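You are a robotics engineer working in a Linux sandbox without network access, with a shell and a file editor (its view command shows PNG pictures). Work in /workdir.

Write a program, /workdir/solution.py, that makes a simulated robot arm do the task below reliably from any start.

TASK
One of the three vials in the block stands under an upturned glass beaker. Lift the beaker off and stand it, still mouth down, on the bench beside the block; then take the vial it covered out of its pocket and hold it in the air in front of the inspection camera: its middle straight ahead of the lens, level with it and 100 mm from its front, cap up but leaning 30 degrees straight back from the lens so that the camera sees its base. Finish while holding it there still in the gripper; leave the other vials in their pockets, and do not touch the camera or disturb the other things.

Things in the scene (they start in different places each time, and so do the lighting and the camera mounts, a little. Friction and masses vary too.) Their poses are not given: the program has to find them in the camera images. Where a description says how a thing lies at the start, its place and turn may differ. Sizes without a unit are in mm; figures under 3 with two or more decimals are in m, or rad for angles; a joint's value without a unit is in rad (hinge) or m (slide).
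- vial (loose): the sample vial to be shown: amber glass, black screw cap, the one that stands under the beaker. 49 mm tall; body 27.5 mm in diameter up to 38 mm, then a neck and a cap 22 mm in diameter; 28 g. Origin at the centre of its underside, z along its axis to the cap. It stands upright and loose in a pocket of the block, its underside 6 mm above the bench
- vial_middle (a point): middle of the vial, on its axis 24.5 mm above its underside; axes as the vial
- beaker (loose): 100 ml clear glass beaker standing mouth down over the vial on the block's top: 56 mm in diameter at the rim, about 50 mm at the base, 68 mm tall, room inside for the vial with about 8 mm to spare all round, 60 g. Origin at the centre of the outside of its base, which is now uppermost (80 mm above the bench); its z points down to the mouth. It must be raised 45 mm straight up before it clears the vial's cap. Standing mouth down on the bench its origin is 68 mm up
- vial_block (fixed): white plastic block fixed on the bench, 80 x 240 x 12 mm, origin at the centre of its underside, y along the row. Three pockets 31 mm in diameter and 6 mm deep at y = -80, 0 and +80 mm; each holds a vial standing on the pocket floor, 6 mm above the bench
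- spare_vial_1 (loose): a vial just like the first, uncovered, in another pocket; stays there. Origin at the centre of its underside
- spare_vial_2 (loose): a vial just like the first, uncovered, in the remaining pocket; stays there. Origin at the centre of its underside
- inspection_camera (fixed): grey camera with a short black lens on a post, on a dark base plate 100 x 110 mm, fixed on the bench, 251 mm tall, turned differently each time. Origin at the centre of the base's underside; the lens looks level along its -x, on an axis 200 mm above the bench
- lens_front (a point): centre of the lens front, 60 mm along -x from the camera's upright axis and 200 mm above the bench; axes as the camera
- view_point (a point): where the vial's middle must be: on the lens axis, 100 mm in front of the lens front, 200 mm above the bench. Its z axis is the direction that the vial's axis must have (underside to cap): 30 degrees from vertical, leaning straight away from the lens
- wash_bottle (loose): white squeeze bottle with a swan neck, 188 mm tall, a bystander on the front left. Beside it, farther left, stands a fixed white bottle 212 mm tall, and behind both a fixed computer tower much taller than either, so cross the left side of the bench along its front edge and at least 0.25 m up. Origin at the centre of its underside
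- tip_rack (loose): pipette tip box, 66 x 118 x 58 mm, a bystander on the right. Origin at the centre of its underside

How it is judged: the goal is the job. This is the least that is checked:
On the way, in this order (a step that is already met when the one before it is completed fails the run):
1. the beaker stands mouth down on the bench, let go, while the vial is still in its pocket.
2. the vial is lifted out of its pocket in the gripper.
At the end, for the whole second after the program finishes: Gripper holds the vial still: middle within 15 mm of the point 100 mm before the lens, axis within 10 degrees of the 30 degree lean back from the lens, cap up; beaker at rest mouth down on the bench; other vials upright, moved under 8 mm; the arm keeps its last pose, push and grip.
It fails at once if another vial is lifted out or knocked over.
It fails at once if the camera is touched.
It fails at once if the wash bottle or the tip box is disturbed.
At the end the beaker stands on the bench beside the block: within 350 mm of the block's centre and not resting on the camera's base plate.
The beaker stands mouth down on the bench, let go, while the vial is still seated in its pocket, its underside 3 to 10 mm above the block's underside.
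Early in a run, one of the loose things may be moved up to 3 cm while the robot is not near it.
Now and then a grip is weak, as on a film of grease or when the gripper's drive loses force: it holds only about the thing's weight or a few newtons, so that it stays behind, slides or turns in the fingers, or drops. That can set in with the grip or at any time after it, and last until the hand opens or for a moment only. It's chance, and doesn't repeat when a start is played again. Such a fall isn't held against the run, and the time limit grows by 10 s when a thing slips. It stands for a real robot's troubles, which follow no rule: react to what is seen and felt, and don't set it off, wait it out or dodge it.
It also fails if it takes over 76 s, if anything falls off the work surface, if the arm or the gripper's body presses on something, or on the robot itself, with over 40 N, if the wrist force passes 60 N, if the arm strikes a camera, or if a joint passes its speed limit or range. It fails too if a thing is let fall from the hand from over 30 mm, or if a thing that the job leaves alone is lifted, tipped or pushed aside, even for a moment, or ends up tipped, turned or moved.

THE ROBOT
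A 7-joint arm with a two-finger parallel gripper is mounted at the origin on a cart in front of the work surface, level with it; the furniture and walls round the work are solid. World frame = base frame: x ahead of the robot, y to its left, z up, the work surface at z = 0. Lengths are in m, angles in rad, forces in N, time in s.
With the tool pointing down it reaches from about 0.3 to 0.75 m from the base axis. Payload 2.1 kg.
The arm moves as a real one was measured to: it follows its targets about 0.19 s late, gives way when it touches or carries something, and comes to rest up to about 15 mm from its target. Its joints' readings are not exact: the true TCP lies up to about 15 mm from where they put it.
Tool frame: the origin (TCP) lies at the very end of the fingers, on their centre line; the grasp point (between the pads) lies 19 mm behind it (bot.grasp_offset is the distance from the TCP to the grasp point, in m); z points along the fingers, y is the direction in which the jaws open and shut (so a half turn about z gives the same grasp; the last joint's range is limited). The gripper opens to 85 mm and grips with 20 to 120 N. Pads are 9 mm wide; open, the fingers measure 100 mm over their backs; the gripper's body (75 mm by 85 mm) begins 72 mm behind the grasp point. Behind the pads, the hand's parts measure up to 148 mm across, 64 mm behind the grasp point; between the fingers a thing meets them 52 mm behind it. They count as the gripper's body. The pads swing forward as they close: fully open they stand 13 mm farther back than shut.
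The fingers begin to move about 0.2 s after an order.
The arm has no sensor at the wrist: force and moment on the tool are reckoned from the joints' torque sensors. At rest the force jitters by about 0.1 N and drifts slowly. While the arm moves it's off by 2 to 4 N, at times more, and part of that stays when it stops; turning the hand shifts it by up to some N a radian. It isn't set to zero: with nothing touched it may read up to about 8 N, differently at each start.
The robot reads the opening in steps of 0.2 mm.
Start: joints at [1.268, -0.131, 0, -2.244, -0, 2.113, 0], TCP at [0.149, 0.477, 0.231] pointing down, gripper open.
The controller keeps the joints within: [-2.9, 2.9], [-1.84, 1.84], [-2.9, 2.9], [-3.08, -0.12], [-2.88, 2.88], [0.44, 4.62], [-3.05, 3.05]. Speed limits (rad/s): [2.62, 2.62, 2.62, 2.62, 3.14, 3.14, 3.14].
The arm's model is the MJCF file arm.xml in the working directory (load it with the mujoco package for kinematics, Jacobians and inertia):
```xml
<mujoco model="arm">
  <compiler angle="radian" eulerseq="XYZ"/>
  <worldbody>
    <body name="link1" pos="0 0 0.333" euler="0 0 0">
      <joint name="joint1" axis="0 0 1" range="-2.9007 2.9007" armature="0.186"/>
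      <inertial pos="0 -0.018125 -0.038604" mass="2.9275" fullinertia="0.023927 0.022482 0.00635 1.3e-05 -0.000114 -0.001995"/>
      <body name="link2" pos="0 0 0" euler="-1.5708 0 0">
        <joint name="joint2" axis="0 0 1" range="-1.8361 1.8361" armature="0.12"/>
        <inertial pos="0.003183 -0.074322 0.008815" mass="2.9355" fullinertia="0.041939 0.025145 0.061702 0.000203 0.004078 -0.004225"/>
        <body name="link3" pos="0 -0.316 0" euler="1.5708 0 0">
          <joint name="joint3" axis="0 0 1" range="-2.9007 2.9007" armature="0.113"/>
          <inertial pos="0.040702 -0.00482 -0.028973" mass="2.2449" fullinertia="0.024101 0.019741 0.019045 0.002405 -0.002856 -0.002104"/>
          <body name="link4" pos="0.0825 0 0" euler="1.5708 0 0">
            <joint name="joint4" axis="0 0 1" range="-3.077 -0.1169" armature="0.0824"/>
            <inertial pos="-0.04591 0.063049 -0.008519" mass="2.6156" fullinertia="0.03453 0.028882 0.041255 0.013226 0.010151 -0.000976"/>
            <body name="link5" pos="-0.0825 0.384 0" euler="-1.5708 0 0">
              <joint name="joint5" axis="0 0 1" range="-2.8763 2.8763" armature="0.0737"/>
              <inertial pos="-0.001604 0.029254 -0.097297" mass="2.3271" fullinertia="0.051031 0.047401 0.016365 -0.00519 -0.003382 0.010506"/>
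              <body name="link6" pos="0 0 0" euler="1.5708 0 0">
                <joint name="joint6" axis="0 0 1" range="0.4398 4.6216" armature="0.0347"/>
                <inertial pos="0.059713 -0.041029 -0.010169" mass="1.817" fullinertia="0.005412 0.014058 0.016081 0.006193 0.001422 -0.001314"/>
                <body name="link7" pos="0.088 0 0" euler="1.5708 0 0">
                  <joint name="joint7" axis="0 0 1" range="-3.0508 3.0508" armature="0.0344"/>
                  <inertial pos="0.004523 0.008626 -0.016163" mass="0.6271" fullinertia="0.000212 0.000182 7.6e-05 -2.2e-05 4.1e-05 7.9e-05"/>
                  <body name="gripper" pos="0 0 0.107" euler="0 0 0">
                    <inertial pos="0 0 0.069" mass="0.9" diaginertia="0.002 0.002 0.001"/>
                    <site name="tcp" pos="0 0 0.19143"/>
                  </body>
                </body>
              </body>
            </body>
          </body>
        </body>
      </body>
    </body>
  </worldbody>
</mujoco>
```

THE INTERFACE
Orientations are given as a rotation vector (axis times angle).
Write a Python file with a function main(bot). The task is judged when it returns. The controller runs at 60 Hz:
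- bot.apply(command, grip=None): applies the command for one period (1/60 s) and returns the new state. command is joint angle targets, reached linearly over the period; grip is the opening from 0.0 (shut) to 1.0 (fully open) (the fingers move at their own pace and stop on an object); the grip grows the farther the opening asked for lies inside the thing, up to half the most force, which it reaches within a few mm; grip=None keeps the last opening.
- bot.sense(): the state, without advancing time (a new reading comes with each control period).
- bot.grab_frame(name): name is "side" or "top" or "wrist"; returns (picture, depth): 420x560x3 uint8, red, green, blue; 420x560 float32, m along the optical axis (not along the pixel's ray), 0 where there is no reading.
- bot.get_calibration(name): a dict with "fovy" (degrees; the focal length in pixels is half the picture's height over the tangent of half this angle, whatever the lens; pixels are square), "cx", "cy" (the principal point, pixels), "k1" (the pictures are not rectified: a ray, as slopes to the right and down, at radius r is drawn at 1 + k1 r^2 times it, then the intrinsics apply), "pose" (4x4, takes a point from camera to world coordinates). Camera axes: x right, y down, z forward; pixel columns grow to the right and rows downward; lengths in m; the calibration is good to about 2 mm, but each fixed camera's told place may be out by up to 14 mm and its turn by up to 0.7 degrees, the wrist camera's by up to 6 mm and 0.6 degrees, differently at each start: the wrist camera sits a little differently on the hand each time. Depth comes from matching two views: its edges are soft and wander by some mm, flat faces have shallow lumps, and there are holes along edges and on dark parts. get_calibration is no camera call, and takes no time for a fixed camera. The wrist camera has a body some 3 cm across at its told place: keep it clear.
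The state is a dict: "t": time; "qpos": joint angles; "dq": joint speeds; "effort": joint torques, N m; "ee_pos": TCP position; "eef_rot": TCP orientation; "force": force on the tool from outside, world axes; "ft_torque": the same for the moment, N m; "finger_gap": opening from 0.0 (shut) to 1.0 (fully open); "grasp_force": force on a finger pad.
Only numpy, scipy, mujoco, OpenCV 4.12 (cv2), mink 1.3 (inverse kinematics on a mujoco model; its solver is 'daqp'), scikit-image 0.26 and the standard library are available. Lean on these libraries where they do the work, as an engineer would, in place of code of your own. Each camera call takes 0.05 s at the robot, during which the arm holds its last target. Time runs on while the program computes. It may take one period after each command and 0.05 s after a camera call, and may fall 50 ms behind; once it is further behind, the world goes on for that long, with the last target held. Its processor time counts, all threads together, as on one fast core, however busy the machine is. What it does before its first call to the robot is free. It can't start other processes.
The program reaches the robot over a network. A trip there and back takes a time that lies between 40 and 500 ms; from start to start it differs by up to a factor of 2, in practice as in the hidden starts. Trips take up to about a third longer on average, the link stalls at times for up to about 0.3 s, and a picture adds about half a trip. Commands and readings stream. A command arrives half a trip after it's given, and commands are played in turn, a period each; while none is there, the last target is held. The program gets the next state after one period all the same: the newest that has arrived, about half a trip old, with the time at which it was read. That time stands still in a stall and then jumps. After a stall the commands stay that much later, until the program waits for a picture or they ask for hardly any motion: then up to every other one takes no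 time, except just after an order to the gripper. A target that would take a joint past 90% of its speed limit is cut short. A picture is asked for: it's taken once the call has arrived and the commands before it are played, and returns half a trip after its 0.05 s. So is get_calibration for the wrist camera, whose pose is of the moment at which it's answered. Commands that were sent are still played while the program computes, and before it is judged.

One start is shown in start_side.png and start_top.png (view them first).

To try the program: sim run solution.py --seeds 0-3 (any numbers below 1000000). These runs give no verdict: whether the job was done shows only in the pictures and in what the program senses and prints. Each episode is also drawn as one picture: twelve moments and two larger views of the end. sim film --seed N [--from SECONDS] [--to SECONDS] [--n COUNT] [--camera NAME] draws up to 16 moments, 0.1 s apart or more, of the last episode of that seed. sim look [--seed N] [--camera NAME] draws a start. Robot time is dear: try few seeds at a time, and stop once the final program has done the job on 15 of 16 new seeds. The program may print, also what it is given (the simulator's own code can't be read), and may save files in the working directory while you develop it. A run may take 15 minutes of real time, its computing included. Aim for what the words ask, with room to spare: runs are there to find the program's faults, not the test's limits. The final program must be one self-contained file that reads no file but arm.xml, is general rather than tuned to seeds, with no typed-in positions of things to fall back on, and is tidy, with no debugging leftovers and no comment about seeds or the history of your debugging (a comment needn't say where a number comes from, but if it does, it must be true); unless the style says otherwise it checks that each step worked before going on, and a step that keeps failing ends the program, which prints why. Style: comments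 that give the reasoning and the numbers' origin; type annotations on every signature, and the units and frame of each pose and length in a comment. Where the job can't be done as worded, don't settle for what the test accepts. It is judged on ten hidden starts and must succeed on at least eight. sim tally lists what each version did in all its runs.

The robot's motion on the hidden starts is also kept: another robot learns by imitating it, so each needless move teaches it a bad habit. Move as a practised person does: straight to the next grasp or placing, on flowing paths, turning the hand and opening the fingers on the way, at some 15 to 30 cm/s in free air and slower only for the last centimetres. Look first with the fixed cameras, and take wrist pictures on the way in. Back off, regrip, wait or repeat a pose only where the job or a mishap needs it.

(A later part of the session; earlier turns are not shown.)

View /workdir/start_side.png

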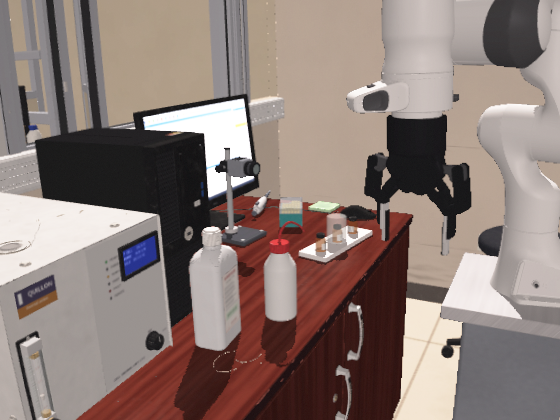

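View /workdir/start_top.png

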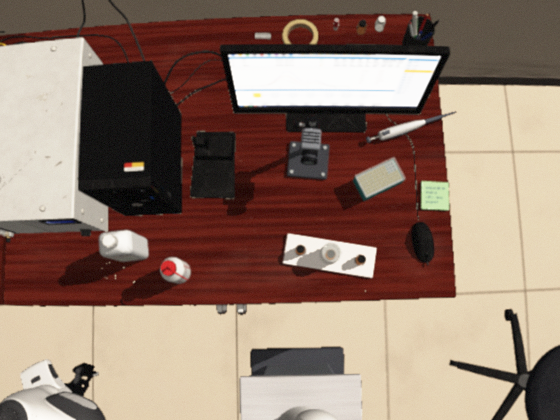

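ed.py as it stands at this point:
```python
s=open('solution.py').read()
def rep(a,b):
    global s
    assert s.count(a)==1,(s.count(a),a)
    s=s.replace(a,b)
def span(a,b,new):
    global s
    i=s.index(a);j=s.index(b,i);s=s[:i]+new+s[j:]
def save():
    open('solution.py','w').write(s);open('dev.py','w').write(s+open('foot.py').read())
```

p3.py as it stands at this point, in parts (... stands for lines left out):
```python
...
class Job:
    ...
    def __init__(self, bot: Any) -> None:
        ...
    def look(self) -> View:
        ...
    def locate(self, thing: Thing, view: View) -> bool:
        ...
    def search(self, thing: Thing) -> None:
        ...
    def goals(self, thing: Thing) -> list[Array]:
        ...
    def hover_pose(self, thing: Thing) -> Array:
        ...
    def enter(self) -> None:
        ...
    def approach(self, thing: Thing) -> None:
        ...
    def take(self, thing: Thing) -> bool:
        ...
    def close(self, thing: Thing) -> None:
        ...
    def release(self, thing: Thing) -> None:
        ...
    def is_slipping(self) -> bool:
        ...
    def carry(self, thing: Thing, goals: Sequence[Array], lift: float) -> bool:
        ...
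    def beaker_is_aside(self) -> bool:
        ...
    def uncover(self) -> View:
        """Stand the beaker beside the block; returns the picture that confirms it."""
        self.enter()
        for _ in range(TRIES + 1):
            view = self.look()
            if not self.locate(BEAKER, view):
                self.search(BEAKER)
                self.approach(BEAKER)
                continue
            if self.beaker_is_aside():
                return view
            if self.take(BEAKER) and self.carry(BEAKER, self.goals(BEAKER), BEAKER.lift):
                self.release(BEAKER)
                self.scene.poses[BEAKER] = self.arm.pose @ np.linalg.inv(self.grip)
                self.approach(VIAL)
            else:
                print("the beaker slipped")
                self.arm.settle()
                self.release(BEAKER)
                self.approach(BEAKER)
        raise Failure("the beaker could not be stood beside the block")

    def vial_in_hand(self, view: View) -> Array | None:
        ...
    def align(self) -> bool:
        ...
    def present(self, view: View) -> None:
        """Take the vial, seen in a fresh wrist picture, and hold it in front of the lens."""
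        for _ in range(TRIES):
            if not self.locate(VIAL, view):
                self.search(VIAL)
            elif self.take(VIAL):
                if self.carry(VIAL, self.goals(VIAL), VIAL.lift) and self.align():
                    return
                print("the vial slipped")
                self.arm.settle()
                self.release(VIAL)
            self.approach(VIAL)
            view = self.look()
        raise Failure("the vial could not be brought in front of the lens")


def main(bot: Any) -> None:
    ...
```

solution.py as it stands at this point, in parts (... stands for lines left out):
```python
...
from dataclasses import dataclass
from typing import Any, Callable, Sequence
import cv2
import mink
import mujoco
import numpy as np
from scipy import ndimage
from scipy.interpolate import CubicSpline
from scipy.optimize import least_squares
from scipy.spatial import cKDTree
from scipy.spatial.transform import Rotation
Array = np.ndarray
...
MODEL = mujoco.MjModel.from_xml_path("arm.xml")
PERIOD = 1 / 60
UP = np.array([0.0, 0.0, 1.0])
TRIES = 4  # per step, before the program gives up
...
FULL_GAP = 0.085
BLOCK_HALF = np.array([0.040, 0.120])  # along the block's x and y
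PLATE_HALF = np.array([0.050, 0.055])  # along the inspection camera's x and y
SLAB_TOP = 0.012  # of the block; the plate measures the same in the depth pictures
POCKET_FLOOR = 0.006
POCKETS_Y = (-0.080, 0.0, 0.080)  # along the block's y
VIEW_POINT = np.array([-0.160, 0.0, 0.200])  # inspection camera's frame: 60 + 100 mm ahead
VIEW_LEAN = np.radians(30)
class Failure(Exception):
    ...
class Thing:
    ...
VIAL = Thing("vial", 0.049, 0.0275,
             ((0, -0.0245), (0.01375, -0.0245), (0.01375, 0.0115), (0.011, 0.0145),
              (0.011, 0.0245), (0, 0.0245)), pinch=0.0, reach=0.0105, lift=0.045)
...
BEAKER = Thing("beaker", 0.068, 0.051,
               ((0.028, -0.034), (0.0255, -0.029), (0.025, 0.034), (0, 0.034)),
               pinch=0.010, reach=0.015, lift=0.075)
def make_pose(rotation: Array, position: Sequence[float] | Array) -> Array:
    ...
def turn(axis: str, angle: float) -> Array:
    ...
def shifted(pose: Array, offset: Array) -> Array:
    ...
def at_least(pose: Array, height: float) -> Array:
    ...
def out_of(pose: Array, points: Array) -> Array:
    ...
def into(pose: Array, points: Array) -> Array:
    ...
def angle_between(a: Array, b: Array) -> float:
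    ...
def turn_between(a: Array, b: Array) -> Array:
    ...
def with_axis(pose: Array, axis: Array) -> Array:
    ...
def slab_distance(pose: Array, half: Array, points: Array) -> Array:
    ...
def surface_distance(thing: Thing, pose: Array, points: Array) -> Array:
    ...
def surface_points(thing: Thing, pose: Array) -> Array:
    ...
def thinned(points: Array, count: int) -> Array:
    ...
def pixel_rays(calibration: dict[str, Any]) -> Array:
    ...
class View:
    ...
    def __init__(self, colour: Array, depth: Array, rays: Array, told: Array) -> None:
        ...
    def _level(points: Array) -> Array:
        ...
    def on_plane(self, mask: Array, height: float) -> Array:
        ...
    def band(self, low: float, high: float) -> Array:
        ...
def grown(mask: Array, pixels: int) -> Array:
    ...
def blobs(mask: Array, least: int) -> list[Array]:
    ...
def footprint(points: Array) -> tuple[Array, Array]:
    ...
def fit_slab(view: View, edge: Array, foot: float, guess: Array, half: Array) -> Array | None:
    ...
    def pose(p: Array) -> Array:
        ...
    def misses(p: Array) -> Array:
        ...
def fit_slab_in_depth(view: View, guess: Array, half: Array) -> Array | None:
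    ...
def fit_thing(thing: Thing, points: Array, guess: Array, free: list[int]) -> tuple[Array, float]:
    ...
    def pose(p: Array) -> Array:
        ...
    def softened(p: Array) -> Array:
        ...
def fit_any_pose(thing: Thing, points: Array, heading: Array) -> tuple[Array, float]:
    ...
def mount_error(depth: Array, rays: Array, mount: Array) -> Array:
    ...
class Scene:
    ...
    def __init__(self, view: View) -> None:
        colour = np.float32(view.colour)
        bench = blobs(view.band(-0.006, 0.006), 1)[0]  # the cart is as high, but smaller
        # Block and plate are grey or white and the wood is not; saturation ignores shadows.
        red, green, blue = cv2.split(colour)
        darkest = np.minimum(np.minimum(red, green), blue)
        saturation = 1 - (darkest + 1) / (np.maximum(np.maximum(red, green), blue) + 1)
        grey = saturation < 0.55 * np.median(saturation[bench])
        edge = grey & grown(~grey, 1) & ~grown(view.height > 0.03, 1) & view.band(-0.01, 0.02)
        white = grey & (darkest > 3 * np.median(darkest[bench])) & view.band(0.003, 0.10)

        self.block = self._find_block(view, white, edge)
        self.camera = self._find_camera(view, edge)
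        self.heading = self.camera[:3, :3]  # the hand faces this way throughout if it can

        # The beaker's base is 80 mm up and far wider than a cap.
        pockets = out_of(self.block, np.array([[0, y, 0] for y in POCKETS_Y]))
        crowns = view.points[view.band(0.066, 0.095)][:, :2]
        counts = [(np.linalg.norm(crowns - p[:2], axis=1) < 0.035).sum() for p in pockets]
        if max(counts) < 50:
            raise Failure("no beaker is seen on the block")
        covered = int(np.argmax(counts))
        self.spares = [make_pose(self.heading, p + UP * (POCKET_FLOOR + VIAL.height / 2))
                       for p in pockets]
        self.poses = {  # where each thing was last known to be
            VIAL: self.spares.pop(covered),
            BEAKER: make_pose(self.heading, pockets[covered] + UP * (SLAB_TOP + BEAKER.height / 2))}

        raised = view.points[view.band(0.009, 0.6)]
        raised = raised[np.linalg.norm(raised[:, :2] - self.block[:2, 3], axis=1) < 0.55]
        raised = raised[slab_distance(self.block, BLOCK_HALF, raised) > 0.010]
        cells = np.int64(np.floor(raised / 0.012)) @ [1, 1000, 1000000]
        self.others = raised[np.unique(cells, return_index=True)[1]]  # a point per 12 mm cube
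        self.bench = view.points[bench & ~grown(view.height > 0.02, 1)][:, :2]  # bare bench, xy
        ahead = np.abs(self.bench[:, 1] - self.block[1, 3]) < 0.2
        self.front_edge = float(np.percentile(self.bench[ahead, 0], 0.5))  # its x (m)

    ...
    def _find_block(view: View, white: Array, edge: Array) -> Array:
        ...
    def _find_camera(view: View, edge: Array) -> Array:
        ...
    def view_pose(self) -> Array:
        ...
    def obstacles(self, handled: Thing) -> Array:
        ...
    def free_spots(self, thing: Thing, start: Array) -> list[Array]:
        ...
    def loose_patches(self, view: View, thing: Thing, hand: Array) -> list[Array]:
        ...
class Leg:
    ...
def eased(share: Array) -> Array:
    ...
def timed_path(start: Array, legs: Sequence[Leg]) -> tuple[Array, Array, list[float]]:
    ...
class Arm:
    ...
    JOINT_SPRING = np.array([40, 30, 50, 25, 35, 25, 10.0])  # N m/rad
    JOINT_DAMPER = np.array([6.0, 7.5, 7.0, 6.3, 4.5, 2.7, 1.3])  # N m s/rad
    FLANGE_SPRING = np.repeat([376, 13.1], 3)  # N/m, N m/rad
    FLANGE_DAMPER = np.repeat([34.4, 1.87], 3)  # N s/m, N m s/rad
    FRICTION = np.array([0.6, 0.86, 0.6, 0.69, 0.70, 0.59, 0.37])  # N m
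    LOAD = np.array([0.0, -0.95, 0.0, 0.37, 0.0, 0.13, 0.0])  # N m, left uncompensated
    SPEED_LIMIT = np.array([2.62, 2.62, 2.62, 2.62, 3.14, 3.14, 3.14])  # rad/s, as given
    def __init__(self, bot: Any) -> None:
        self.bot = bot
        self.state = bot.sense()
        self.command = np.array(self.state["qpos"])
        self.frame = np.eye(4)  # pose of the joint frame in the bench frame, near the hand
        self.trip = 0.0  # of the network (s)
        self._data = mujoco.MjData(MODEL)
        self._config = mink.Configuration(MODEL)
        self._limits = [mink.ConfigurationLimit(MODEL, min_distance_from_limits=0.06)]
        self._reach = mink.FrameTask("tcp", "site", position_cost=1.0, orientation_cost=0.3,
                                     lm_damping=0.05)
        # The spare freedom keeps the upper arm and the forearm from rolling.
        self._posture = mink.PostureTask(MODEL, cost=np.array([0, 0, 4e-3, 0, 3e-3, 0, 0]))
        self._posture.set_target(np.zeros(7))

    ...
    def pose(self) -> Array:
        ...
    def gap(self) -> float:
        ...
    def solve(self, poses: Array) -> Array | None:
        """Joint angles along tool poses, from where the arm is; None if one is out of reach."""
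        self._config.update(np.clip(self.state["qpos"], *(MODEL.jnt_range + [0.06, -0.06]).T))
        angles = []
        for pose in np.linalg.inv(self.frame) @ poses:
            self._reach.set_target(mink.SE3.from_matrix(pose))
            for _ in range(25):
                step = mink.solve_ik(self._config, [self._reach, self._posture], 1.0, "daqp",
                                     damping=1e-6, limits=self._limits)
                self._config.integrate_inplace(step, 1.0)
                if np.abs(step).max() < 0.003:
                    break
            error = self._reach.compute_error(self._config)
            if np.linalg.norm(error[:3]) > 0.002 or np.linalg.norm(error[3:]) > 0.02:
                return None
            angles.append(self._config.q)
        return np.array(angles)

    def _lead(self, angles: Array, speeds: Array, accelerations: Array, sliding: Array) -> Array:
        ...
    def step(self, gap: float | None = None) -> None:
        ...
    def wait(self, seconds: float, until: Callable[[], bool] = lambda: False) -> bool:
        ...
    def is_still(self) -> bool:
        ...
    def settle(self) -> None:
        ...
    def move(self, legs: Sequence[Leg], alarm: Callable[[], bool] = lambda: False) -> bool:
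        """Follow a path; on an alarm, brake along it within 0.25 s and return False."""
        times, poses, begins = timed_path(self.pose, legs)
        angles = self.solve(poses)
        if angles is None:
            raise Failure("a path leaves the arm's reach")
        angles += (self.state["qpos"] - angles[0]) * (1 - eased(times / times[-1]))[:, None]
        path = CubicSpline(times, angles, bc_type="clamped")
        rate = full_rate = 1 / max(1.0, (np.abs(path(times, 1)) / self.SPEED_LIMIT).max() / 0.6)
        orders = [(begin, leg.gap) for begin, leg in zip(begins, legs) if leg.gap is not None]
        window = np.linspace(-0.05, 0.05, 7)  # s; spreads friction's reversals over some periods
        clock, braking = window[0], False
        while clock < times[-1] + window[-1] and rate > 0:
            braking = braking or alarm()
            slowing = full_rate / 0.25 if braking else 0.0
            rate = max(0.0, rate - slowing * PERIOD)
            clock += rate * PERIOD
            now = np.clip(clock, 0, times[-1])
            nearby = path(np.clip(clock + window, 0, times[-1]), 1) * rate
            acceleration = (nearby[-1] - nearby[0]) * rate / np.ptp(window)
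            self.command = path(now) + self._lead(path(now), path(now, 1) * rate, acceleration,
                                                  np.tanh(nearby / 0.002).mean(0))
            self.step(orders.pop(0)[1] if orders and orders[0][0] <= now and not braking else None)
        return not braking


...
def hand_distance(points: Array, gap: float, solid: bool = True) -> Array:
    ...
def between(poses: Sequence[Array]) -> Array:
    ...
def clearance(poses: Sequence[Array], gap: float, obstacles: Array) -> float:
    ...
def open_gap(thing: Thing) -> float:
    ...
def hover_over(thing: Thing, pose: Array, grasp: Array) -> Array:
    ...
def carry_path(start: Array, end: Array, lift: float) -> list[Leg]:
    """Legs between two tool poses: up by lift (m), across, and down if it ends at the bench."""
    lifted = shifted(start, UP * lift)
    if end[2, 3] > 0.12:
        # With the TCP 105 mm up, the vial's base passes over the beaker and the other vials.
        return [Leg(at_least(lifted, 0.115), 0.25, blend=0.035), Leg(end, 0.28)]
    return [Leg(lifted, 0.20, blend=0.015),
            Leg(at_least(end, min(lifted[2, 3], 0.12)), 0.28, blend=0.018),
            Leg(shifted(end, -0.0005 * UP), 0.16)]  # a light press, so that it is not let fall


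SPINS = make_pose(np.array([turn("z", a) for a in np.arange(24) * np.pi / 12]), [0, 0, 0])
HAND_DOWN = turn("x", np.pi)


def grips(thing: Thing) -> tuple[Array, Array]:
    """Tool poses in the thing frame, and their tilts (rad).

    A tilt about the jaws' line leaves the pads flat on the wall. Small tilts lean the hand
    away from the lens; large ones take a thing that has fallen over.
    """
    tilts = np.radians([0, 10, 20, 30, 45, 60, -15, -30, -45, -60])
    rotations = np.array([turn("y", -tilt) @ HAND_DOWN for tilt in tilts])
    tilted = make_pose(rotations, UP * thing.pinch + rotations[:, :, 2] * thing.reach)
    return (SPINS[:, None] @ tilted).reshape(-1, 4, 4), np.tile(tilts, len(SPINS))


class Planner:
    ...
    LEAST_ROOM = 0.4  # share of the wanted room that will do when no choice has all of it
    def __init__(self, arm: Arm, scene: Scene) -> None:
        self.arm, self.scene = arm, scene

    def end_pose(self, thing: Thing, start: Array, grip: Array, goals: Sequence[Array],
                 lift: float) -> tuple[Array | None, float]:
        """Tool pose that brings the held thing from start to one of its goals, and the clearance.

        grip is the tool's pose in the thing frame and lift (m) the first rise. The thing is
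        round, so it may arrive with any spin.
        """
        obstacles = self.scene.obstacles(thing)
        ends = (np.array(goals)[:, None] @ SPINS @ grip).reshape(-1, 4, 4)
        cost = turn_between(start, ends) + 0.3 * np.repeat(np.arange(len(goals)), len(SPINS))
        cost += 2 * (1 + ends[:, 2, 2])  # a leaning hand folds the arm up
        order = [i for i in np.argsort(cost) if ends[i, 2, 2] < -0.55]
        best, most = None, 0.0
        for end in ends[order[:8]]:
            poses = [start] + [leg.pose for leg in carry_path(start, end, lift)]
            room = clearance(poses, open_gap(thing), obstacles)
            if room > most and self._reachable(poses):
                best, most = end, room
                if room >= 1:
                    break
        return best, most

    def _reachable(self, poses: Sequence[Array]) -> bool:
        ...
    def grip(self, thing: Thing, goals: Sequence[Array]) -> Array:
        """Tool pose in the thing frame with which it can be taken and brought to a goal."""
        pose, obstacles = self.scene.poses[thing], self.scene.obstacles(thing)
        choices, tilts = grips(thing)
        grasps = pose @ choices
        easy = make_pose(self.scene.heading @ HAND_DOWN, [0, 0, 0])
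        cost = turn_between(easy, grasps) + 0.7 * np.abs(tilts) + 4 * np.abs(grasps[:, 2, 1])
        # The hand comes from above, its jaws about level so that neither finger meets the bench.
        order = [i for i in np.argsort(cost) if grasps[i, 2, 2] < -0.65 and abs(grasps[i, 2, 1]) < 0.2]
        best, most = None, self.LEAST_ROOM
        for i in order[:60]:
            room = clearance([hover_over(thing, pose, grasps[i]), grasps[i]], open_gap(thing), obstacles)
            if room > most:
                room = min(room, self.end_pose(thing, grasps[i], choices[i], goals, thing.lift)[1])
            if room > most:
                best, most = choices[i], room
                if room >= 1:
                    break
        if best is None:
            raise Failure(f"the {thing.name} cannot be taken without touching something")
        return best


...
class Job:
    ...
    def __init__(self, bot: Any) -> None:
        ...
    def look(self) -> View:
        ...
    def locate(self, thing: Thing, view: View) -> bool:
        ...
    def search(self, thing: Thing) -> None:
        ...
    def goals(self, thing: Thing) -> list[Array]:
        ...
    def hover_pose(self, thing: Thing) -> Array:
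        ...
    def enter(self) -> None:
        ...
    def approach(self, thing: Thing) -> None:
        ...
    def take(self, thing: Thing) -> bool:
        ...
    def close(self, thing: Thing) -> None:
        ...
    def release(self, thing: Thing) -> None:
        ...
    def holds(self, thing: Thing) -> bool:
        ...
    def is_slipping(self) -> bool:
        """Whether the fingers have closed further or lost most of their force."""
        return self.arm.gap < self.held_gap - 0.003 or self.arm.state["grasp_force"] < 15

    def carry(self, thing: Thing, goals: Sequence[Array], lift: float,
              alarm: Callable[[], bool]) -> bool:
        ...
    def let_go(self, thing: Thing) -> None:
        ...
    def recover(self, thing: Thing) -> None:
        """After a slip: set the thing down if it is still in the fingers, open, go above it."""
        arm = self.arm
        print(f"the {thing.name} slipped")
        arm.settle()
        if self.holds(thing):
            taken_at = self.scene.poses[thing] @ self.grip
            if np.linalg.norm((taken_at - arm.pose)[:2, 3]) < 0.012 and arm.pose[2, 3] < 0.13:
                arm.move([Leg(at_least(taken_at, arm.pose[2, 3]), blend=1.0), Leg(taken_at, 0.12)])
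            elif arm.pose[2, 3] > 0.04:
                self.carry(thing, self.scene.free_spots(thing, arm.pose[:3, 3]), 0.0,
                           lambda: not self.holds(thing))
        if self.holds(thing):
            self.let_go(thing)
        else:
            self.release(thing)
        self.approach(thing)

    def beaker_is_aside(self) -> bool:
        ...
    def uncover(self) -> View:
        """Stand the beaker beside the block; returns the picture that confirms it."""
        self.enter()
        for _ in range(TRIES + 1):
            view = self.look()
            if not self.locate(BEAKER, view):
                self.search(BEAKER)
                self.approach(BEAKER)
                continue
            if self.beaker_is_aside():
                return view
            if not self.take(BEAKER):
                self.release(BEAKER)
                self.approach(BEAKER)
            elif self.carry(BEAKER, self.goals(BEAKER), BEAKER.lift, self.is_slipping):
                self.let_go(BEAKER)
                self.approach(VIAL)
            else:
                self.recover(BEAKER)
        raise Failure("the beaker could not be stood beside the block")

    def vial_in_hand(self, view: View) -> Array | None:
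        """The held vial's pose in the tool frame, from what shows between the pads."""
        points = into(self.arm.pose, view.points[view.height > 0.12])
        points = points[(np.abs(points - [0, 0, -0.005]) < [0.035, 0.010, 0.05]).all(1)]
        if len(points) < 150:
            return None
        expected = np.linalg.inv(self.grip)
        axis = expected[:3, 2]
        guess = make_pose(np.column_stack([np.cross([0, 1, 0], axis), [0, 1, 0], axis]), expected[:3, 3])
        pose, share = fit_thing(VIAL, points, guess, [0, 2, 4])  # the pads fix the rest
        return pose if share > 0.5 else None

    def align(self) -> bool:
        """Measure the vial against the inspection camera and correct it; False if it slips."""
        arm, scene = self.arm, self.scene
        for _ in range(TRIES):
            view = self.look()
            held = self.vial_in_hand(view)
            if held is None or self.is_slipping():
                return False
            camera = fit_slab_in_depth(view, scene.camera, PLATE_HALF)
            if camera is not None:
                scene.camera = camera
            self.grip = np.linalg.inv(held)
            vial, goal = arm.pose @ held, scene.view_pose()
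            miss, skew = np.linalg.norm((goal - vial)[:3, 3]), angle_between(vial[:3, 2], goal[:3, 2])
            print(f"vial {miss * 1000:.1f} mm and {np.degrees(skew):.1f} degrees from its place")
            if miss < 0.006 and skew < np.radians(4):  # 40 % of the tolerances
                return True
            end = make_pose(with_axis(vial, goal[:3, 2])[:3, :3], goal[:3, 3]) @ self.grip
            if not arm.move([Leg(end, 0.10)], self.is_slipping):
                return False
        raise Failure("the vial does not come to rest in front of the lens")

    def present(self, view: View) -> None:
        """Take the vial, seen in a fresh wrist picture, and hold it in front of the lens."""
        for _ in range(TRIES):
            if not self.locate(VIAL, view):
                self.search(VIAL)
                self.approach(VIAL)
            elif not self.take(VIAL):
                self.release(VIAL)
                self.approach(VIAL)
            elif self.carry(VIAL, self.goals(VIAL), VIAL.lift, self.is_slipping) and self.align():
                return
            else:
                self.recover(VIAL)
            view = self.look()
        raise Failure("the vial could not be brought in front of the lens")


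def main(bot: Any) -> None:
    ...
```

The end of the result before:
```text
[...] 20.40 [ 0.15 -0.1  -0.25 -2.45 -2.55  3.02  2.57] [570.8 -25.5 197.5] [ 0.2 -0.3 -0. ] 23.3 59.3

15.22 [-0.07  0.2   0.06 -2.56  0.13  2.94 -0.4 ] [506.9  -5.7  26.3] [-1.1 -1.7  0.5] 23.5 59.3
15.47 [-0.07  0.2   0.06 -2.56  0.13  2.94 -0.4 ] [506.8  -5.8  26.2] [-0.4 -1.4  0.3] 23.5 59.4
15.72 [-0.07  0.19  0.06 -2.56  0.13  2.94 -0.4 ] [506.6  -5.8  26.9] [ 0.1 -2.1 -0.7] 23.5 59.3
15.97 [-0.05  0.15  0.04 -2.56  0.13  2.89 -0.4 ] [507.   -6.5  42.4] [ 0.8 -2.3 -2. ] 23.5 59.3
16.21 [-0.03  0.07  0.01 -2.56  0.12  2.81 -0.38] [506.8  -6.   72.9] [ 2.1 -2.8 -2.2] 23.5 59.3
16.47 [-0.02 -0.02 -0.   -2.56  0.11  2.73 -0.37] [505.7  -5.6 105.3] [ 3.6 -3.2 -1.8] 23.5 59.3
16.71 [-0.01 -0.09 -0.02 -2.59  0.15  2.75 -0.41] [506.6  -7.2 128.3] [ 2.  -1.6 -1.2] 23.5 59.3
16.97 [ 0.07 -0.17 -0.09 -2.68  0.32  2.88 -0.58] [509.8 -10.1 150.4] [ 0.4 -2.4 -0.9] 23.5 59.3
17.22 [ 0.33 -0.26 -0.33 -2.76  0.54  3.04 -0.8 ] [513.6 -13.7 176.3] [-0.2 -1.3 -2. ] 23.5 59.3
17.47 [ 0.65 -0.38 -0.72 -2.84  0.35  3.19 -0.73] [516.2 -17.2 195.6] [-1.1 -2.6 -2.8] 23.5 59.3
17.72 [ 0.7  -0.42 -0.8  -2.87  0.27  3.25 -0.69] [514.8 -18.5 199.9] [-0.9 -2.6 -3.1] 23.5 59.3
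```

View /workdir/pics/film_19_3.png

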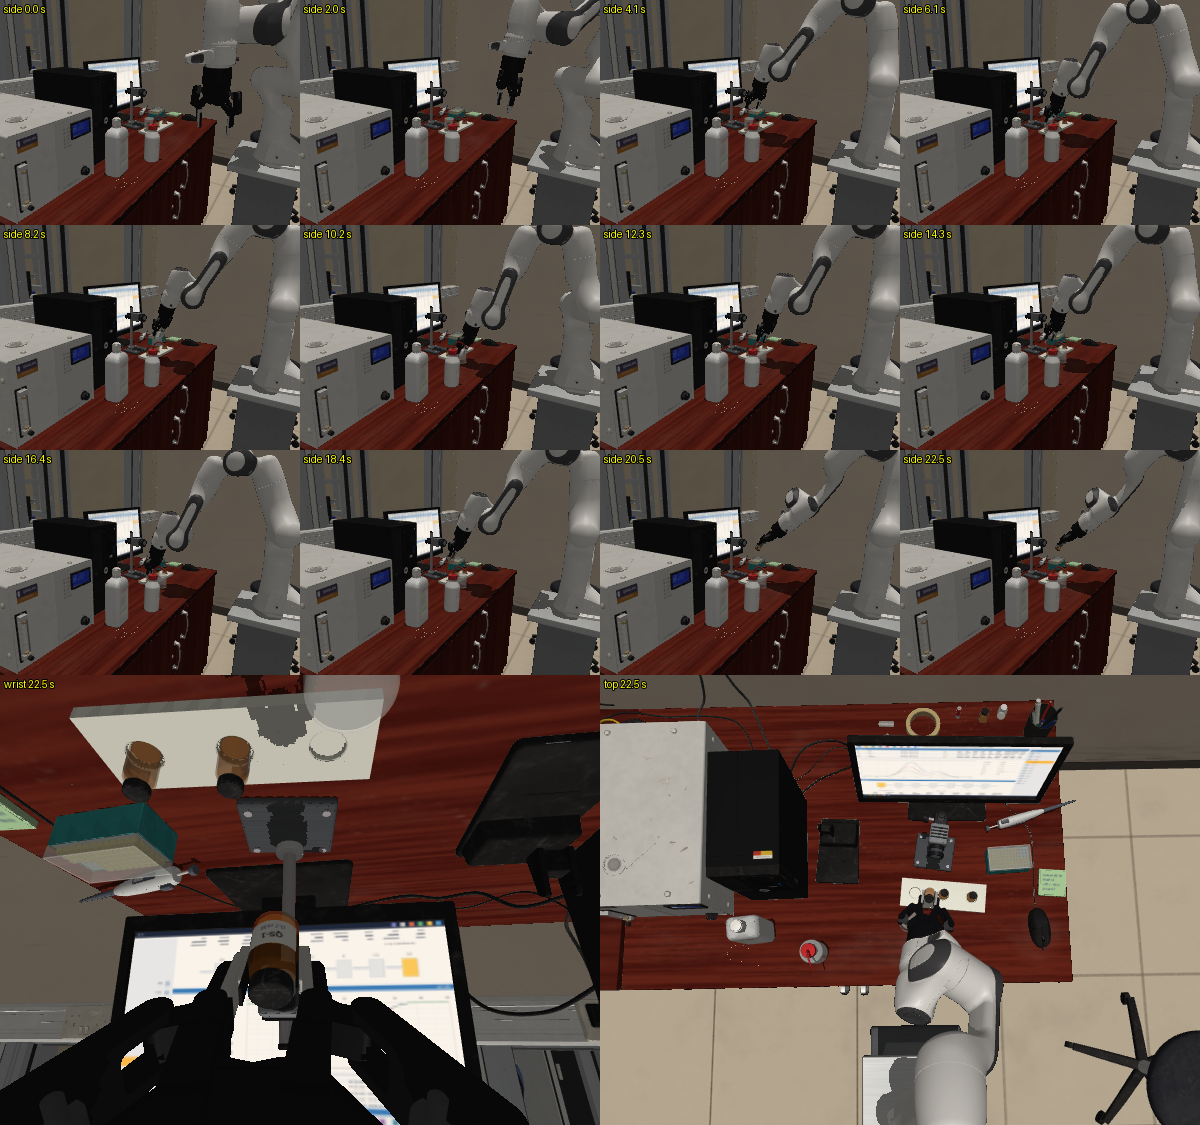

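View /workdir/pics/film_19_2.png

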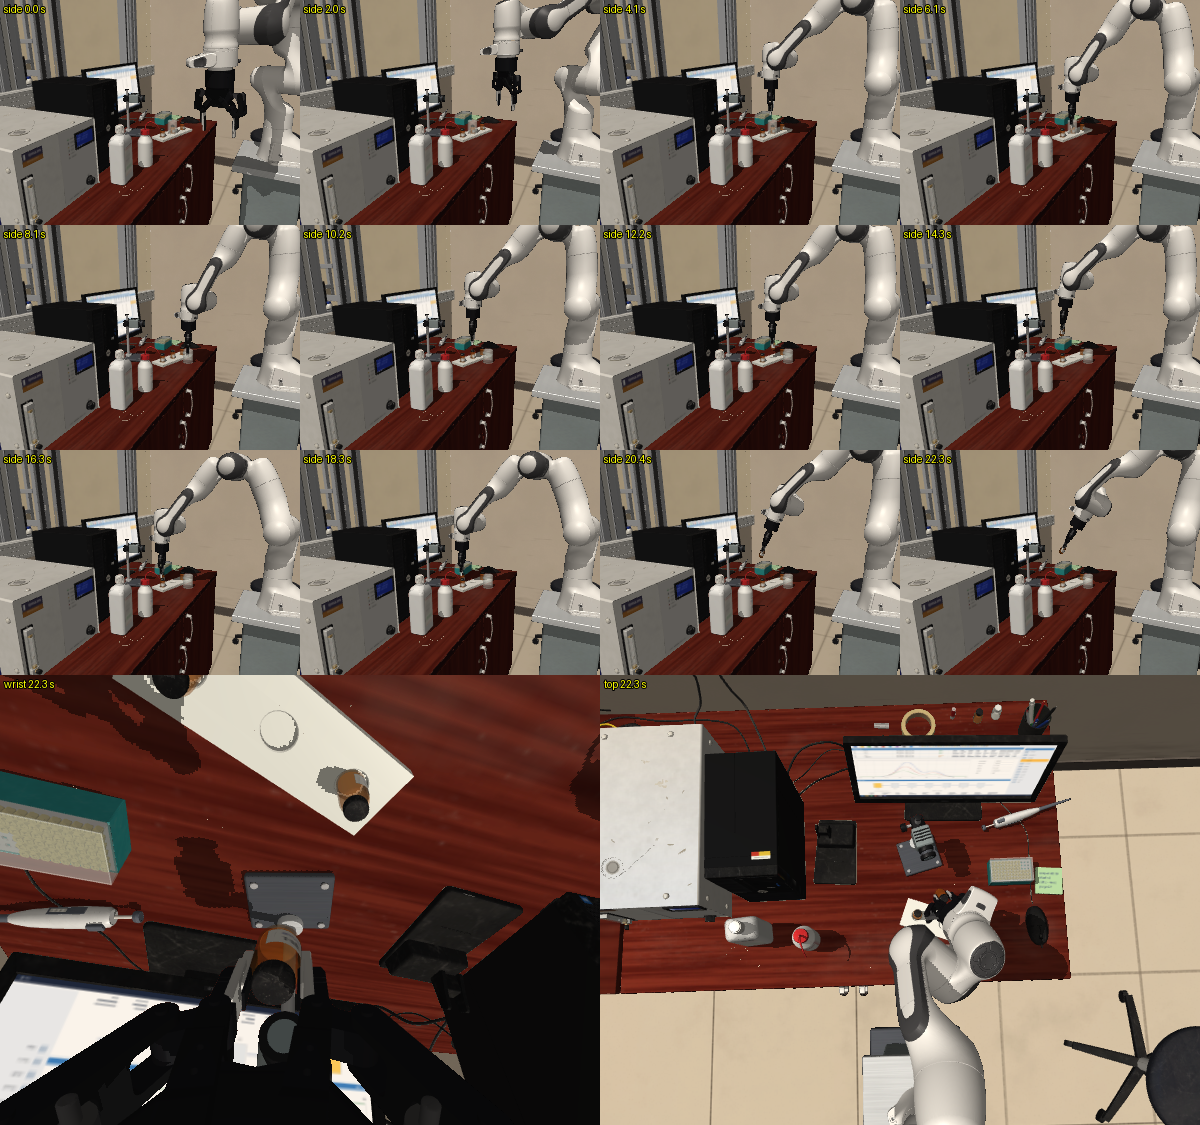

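```bash
cd /workdir; cat > e2.py <<'E'
from ed import *
rep("        self.heading = self.camera[:3, :3]  # the hand faces this way throughout if it can\n","")
rep("        covered = int(np.argmax(counts))\n","""        covered = int(np.argmax(counts))
        # The hand's easiest heading is straight out from the robot's base.
        self.heading = turn("z", np.arctan2(pockets[covered, 1], pockets[covered, 0]))
""")
rep("[0, 0, 4e-3, 0, 3e-3, 0, 0]","[0, 0, 0.014, 0, 0.009, 0, 0]")
rep("np.linalg.norm(error[3:]) > 0.02","np.linalg.norm(error[3:]) > 0.04")
span("SPINS = ","HAND_DOWN =","""SPINS = make_pose(np.array([turn("z", a) for a in np.radians(range(0, 360, 5))]), [0, 0, 0])
""")
rep("[0, 10, 20, 30, 45, 60, -15, -30, -45, -60]","[0, 20, 30, 45, 60, -20, -45, -60]")
rep("    return (SPINS[:, None] @ tilted).reshape(-1, 4, 4), np.tile(tilts, len(SPINS))\n",'''    spins = SPINS[::3]
    return (spins[:, None] @ tilted).reshape(-1, 4, 4), np.tile(tilts, len(spins))


def side_lean(poses: Array) -> Array:
    """Sine of the fingers' lean out of the upright plane through the robot's base, per tool pose.

    A hand that leans back is almost in line with the forearm, and then a little lean to the side
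    takes a wide roll of the arm.
    """
    x, y = poses[:, 0, 3], poses[:, 1, 3]
    return np.abs(poses[:, 1, 2] * x - poses[:, 0, 2] * y) / np.hypot(x, y)
''')
rep("        self.arm, self.scene = arm, scene\n","        self.arm, self.scene = arm, scene\n        self._chosen: dict[Thing, int] = {}  # the last grip picked for each thing\n")
span("        cost += 2 * (1 + ends","            poses = [start] +",'''        cost += 5 * side_lean(ends)
        order: list[int] = []
        for i in np.argsort(cost):  # from above only, and no two within 25 degrees of spin
            if len(order) < 8 and ends[i, 2, 2] < -0.45 and all(abs(i - j) > 5 for j in order):
                order.append(i)
        best, most = None, 0.0
        for end in ends[order]:
''')
rep("0.7 * np.abs(tilts) + 4 * np.abs(grasps[:, 2, 1])","1.6 * np.abs(tilts) + 2 * side_lean(grasps)\n        cost += 4 * np.abs(grasps[:, 2, 1])")
rep("        best, most = None, self.LEAST_ROOM\n","""        # A new picture shifts the thing by a few mm, which is no reason to turn the hand again.
        last = self._chosen.get(thing)
        order.sort(key=lambda i: i != last)
        best, most = None, self.LEAST_ROOM
""")
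rep("""                best, most = choices[i], room
                if room >= 1:""","""                best, most = i, room
                if room >= (0.75 if i == last else 1):""")
rep('''something")
        return best''','''something")
        self._chosen[thing] = best
        return choices[best]''')
rep("        self.trip = 0.0  # of the network (s)\n","        self.trip = 0.0  # of the network (s)\n        self.legs_begun = 0  # of the path being commanded\n")
rep("            braking = braking or alarm()\n","            self.legs_begun = int(np.searchsorted(begins, clock))\n            braking = braking or alarm()\n")
rep('''lost most of their force."""
        return self.arm.gap < self.held_gap - 0.003 or self.arm.state["grasp_force"] < 15
''','''lost over a third of their 60 N."""
        return self.arm.gap < self.held_gap - 0.003 or self.arm.state["grasp_force"] < 38

    def beaker_alarm(self) -> bool:
        """Whether to stop carrying the beaker.

        A weak grip stops the lift. After that it is safer to finish the short way than to
        halt with the rim above the vial.
        """
        return self.is_slipping() if self.arm.legs_begun <= 1 else not self.holds(BEAKER)
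''')
rep("BEAKER.lift, self.is_slipping)","BEAKER.lift, self.beaker_alarm)")
rep("""                arm.move([Leg(at_least(taken_at, arm.pose[2, 3]), blend=1.0), Leg(taken_at, 0.12)])
""","""                arm.move([Leg(at_least(taken_at, arm.pose[2, 3]), blend=1.0), Leg(taken_at, 0.12)],
                         lambda: not self.holds(thing))
""")
span("        pose, share = fit_thing(VIAL, points, guess","    def align",'''        # It may have slid along its axis. The pads fix its y and its turn about x.
        fits = [fit_thing(VIAL, points, shifted(guess, -slide * axis), [0, 2, 4])
                for slide in (0.0, 0.012, 0.024)]
        pose, share = max(fits, key=lambda fit: fit[1])
        return pose if share > 0.5 else None

''')
rep("if miss < 0.006 and skew < np.radians(4):  # 40 % of the tolerances","if miss < 0.007 and skew < np.radians(4):  # under half of what is allowed")
rep("    def present(self",'''    def raise_vial(self) -> bool:
        """Carry the held vial to the lens, going on after a brief slip; False if the grip stays bad."""
        for lift in (VIAL.lift, 0.0):
            if self.carry(VIAL, self.goals(VIAL), lift, self.is_slipping) and self.align():
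                return True
            self.arm.settle()
            self.held_gap = self.arm.gap
            if self.is_slipping() or not self.holds(VIAL):
                break
        return False

    def present(self''')
rep("elif self.carry(VIAL, self.goals(VIAL), VIAL.lift, self.is_slipping) and self.align():","elif self.raise_vial():")
rep("""slipped")
        arm.settle()
""","""slipped")
""")
rep("                self.recover(BEAKER)","                self.arm.settle()\n                self.recover(BEAKER)")
rep("With the TCP 105 mm up, the vial's base passes over the beaker and the other vials.","The turn begins with the TCP 80 mm up, when the vial's base is level with the beaker's top.")
save()
E
python e2.py; cat > k.py <<'E'
import pickle,glob,time,copy
from solution import *
np.set_printoptions(suppress=True,precision=2,linewidth=200)
o=pickle.load(open(sorted(glob.glob('d/g_*'))[0],'rb'));im,dep,c=o['top'];sc0=Scene(View(im,dep,pixel_rays(c),c['pose']))
class B:
    def sense(s): return dict(o['s'])
rng=np.random.default_rng(0);dd=mujoco.MjData(MODEL);R=[]
G=np.mgrid[.35:.8:.003,-.4:.3:.003].reshape(2,-1).T;G3=np.c_[G,0*G[:,0]]
keep=sc0.others[slab_distance(sc0.camera,PLATE_HALF,sc0.others)>.03];free=cKDTree(keep[:,:2]).query(G)[0]>.01
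n=0
while n<120:
    sc=copy.copy(sc0);sc.camera=make_pose(turn('z',rng.uniform(-.38,.38)),[rng.uniform(.65,.73),rng.uniform(-.1,.08),0])
    sc.block=make_pose(turn('z',rng.uniform(-.5,.5)),[rng.uniform(.43,.6),rng.uniform(-.12,.1),0])
    e=out_of(sc.block,np.array([[.04,y,0] for y in np.linspace(-.12,.12,20)]))
    if slab_distance(sc.camera,PLATE_HALF,e).min()<.015: continue
    n+=1;P=out_of(sc.block,np.array([[0,y,0] for y in POCKETS_Y]));k=rng.integers(3);sc.heading=turn('z',np.arctan2(P[k,1],P[k,0]))
    sc.spares=[make_pose(sc.heading,p+UP*.0305) for p in P];sc.poses={VIAL:sc.spares.pop(k),BEAKER:make_pose(sc.heading,P[k]+UP*.046)}
    sc.others=keep;sc.bench=G[free&(slab_distance(sc.camera,PLATE_HALF,G3)>0)&(slab_distance(sc.block,BLOCK_HALF,G3)>0)];sc.front_edge=.352
    j=Job.__new__(Job);j.arm=a=Arm(B());j.scene=sc;j.planner=Planner(a,sc);log=[];th=BEAKER
    def move(legs,alarm=None):
        t,p,_=timed_path(a.pose,legs);q=a.solve(p)
        if q is None: raise Failure('ik')
        ob=sc.obstacles(th)
        log.append([(abs(np.gradient(q,t,axis=0))/a.SPEED_LIMIT).max(),abs(q[:,2]).max(),abs(q[:,4]).max(),-q[:,3].min(),-clearance(list(p),open_gap(th),ob[:84]),-clearance(list(p),open_gap(th),ob[84:])])
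        a.state.update(qpos=q[-1],ee_pos=p[-1,:3,3],eef_rot=Rotation.from_matrix(p[-1,:3,:3]).as_rotvec());return True
    a.move=move;t0=time.process_time();gs=[]
    try:
        j.enter()
        for T in(BEAKER,VIAL):
            th=T;j.grip=j.planner.grip(T,j.goals(T));gs+=list(Rotation.from_matrix(j.grip[:3,:3]@HAND_DOWN).as_euler('ZYX',degrees=True)[:2].round());move([Leg(sc.poses[T]@j.grip,.16)]);j.carry(T,j.goals(T),T.lift,None)
            if T is BEAKER: sc.poses[T]=a.pose@np.linalg.inv(j.grip);j.approach(VIAL)
        r=abs(np.max(log,0));R.append(r);sp=(sc.poses[BEAKER][:2,3]-P[k,:2])
        if r[0]>.55 or r[2]>1 or r[4]<.9 or r[5]<.9 or sp[0]>-.04 or r[3]>2.92: print(r,P[k,:2],sc.camera[:2,3],np.array(gs),sp,round(time.process_time()-t0,2))
    except Failure as e: print('FAIL',e,P[k],sc.camera[:3,3],gs)
print(np.percentile(R,[0,50,90,100],axis=0))
E
OPENBLAS_NUM_THREADS=1 python k.py
```

```text
[0.35 0.07 0.21 2.68 1.04 1.54] [0.43 0.07] [0.69 0.07] [15.  0.  0.  0.] [0.11 0.08] 0.24
[0.58 0.03 0.69 2.58 1.43 1.95] [0.54 0.04] [0.73 0.02] [0. 0. 0. 0.] [-0.09 -0.  ] 0.11
[0.39 0.04 0.23 2.59 1.86 1.93] [0.47 0.06] [ 0.72 -0.09] [0. 0. 0. 0.] [ 0.09 -0.02] 0.15
[0.35 0.15 0.34 2.79 1.11 1.35] [0.47 0.08] [ 0.65 -0.03] [0. 0. 0. 0.] [0.07 0.07] 0.12
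[0.36 0.07 0.3  2.64 1.3  1.46] [0.42 0.11] [0.71 0.03] [0. 0. 0. 0.] [0.12 0.04] 0.12
[0.44 0.05 0.65 2.64 1.86 1.96] [ 0.47 -0.02] [0.72 0.05] [0. 0. 0. 0.] [ 0.09 -0.01] 0.12
[0.46 0.08 0.66 2.65 1.12 1.93] [ 0.45 -0.03] [ 0.7  -0.09] [0. 0. 0. 0.] [ 0.07 -0.06] 0.15
[0.41 0.04 0.12 2.74 1.05 1.2 ] [0.53 0.16] [0.7  0.05] [ -0. -20.  15.   0.] [ 0.06 -0.11] 0.37
[0.36 0.08 0.59 2.66 2.45 1.88] [ 0.43 -0.05] [0.71 0.05] [0. 0. 0. 0.] [ 0.09 -0.02] 0.11
[0.59 0.11 0.68 2.62 1.53 1.95] [0.52 0.  ] [0.68 0.06] [0. 0. 0. 0.] [-0.09  0.02] 0.12
[0.64 0.16 0.31 2.88 1.5  1.67] [ 0.57 -0.  ] [ 0.7  -0.04] [ -0. -20.  -0. -20.] [-0.11  0.03] 0.19
[0.36 0.13 0.27 2.79 1.21 2.32] [ 0.47 -0.  ] [0.66 0.03] [0. 0. 0. 0.] [ 0.07 -0.07] 0.13
[0.39 0.13 0.42 2.68 2.06 2.31] [ 0.47 -0.07] [ 0.69 -0.01] [0. 0. 0. 0.] [ 0.07 -0.07] 0.14
[0.42 0.02 0.08 2.75 1.45 0.76] [ 0.6  -0.18] [0.72 0.01] [-15.   0. -15.   0.] [-0.09  0.  ] 0.41
[0.39 0.13 0.25 2.81 1.41 1.95] [ 0.48 -0.04] [0.65 0.03] [0. 0. 0. 0.] [ 0.07 -0.06] 0.11
[0.46 0.09 0.67 2.7  1.36 1.91] [ 0.43 -0.09] [ 0.7  -0.08] [0. 0. 0. 0.] [ 0.09 -0.02] 0.11
[0.45 0.04 0.64 2.58 1.12 2.87] [0.5  0.05] [ 0.73 -0.04] [30.  0.  0.  0.] [ 0.09 -0.  ] 0.23
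[0.41 0.06 0.18 2.67 1.2  2.58] [ 0.46 -0.  ] [ 0.7  -0.08] [-15.   0.   0.   0.] [0.09 0.01] 0.23
[0.34 0.15 0.36 2.77 1.97 1.05] [0.49 0.18] [ 0.66 -0.06] [30.  0. 30.  0.] [ 0.09 -0.  ] 0.24
[0.45 0.1  0.65 2.58 1.38 1.38] [0.51 0.11] [0.7  0.03] [-15.   0. -15.   0.] [0.07 0.06] 0.2
[0.53 0.05 0.09 2.93 1.44 1.68] [ 0.56 -0.04] [ 0.68 -0.06] [ -0. -20.  -0. -20.] [-0.09 -0.  ] 0.14
[0.45 0.13 0.64 2.68 2.08 1.92] [ 0.44 -0.08] [ 0.68 -0.01] [0. 0. 0. 0.] [ 0.09 -0.02] 0.11
[0.5  0.17 0.46 2.91 1.1  1.9 ] [0.46 0.01] [ 0.66 -0.02] [ -0. -20.   0.   0.] [ 0.09 -0.03] 0.29
[0.4  0.08 0.46 2.59 1.59 1.46] [0.48 0.08] [0.71 0.06] [0. 0. 0. 0.] [0.06 0.07] 0.14
[0.76 0.22 0.22 2.97 1.38 1.92] [ 0.55 -0.03] [0.66 0.  ] [ -0. -20.  -0. -20.] [-0.08 -0.04] 0.14
[1.07 0.04 0.48 2.83 2.18 1.93] [0.57 0.07] [0.73 0.02] [ -0. -20.  -0. -20.] [-0.12 -0.01] 0.28
[0.53 0.12 0.13 2.96 1.5  1.7 ] [ 0.55 -0.04] [0.66 0.03] [ -0. -20.  -0. -20.] [-0.09 -0.04] 0.27
[0.42 0.04 0.12 2.68 1.03 1.24] [0.47 0.15] [0.7  0.07] [15.  0.  0.  0.] [0.09 0.01] 0.18
[0.44 0.09 0.7  2.68 2.81 1.91] [ 0.42 -0.08] [0.69 0.05] [0. 0. 0. 0.] [ 0.09 -0.01] 0.12
[0.37 0.08 0.26 2.67 1.26 2.23] [0.48 0.  ] [0.7  0.01] [15.  0.  0.  0.] [ 0.08 -0.07] 0.21
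[0.39 0.16 0.37 2.77 2.06 1.97] [ 0.47 -0.12] [0.66 0.06] [0. 0. 0. 0.] [0.09 0.01] 0.13
[0.43 0.15 0.54 2.69 1.32 1.95] [ 0.43 -0.02] [0.67 0.  ] [0. 0. 0. 0.] [ 0.09 -0.02] 0.12
[0.41 0.1  0.6  2.6  2.13 1.03] [0.5  0.18] [ 0.7  -0.04] [30.  0. 30.  0.] [ 0.09 -0.  ] 0.25
[0.3  0.02 0.1  2.75 2.54 1.35] [0.46 0.15] [ 0.67 -0.06] [0. 0. 0. 0.] [0.09 0.  ] 0.12
[0.68 0.15 0.19 2.88 1.64 1.43] [ 0.57 -0.  ] [0.7 0. ] [ -0. -20.  -0. -20.] [-0.08 -0.07] 0.19
[0.4  0.01 0.05 2.72 1.91 1.87] [ 0.46 -0.14] [ 0.69 -0.06] [0. 0. 0. 0.] [ 0.08 -0.03] 0.12
[0.84 0.22 0.33 2.91 1.73 1.84] [ 0.55 -0.05] [ 0.68 -0.03] [ -0. -20.  -0. -20.] [-0.09 -0.03] 0.15
[0.42 0.02 0.13 2.75 2.45 2.3 ] [ 0.46 -0.18] [0.71 0.04] [0. 0. 0. 0.] [0.09 0.05] 0.13
[0.37 0.07 0.17 2.74 1.1  1.99] [0.43 0.04] [0.68 0.06] [0. 0. 0. 0.] [ 0.09 -0.04] 0.12
[0.32 0.08 0.28 2.65 1.77 1.39] [0.44 0.11] [0.7  0.02] [0. 0. 0. 0.] [0.1  0.05] 0.11
[0.6  0.08 0.68 2.66 1.6  1.92] [ 0.55 -0.04] [0.7  0.03] [0. 0. 0. 0.] [-0.1  -0.03] 0.13
[0.38 0.06 0.72 2.73 1.41 2.45] [ 0.4  -0.01] [ 0.71 -0.05] [0. 0. 0. 0.] [0.12 0.01] 0.13
[0.81 0.18 0.24 2.89 2.34 1.61] [ 0.56 -0.02] [ 0.71 -0.02] [ -0. -20.  -0. -20.] [-0.08 -0.06] 0.23
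[0.43 0.03 0.71 2.7  2.26 1.92] [ 0.44 -0.1 ] [ 0.72 -0.09] [0. 0. 0. 0.] [ 0.08 -0.03] 0.12
[0.4  0.17 0.58 2.71 1.72 1.95] [ 0.45 -0.04] [0.66 0.04] [0. 0. 0. 0.] [ 0.08 -0.06] 0.17
[0.31 0.17 0.45 2.74 2.37 1.37] [0.45 0.09] [ 0.66 -0.09] [0. 0. 0. 0.] [0.08 0.07] 0.12
[0.36 0.15 0.39 2.73 1.27 1.97] [ 0.46 -0.02] [0.67 0.03] [0. 0. 0. 0.] [ 0.08 -0.04] 0.15
[0.4  0.06 0.29 2.73 2.37 2.  ] [ 0.46 -0.15] [0.72 0.06] [0. 0. 0. 0.] [0.09 0.01] 0.16
[0.47 0.14 0.66 2.71 1.11 1.62] [ 0.49 -0.11] [ 0.66 -0.08] [0. 0. 0. 0.] [ 0.06 -0.08] 0.12
[0.3  0.03 0.13 2.65 2.3  1.19] [0.46 0.17] [0.71 0.  ] [15.  0. 15.  0.] [ 0.09 -0.  ] 0.18
[0.51 0.12 0.11 2.98 1.91 1.68] [0.53 0.02] [0.66 0.04] [ -0. -20.  -0. -20.] [-0.09 -0.  ] 0.2
[0.49 0.08 0.59 2.65 2.71 2.15] [ 0.48 -0.03] [0.71 0.04] [0. 0. 0. 0.] [ 0.07 -0.06] 0.14
FAIL ik [0.57 0.09 0.  ] [0.67 0.01 0.  ] [np.float64(-15.0), np.float64(-20.0), np.float64(-15.0), np.float64(-20.0)]
[0.37 0.07 0.24 2.65 1.   2.45] [0.49 0.03] [ 0.7 -0.1] [0. 0. 0. 0.] [0.09 0.02] 0.14
[0.36 0.13 0.39 2.72 2.81 1.97] [ 0.43 -0.05] [0.67 0.08] [0. 0. 0. 0.] [ 0.08 -0.03] 0.12
[0.39 0.13 0.57 2.65 1.91 1.12] [0.51 0.18] [ 0.68 -0.06] [45.  0. 45.  0.] [ 0.13 -0.07] 0.41
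[0.44 0.06 0.13 2.95 2.06 1.84] [0.42 0.04] [0.67 0.02] [ -0. -20.   0.   0.] [ 0.1  -0.04] 0.37
[0.75 0.11 0.24 2.95 2.05 1.66] [ 0.53 -0.  ] [ 0.68 -0.03] [ -0. -20.  -0. -20.] [-0.1   0.02] 0.18
[0.38 0.07 0.68 2.68 2.81 1.41] [0.4 0.1] [ 0.71 -0.01] [0. 0. 0. 0.] [0.14 0.05] 0.12
[0.75 0.23 0.2  2.94 2.36 1.67] [ 0.51 -0.08] [ 0.67 -0.06] [ -0. -20.  -0. -20.] [-0.09  0.01] 0.23
[0.34 0.09 0.47 2.6  1.19 1.96] [0.46 0.04] [0.71 0.04] [0. 0. 0. 0.] [ 0.09 -0.03] 0.16
[0.76 0.24 0.24 2.93 1.84 1.69] [ 0.52 -0.07] [ 0.66 -0.08] [ -0. -20.  -0. -20.] [-0.09 -0.  ] 0.18
[0.36 0.1  0.3  2.68 1.1  1.97] [0.45 0.02] [0.69 0.05] [0. 0. 0. 0.] [ 0.09 -0.03] 0.13
[[0.3  0.01 0.05 2.53 0.93 0.76]
 [0.42 0.08 0.39 2.7  1.78 1.93]
 [0.55 0.15 0.68 2.89 2.71 2.45]
 [1.07 0.24 0.74 2.98 2.87 4.01]]
```

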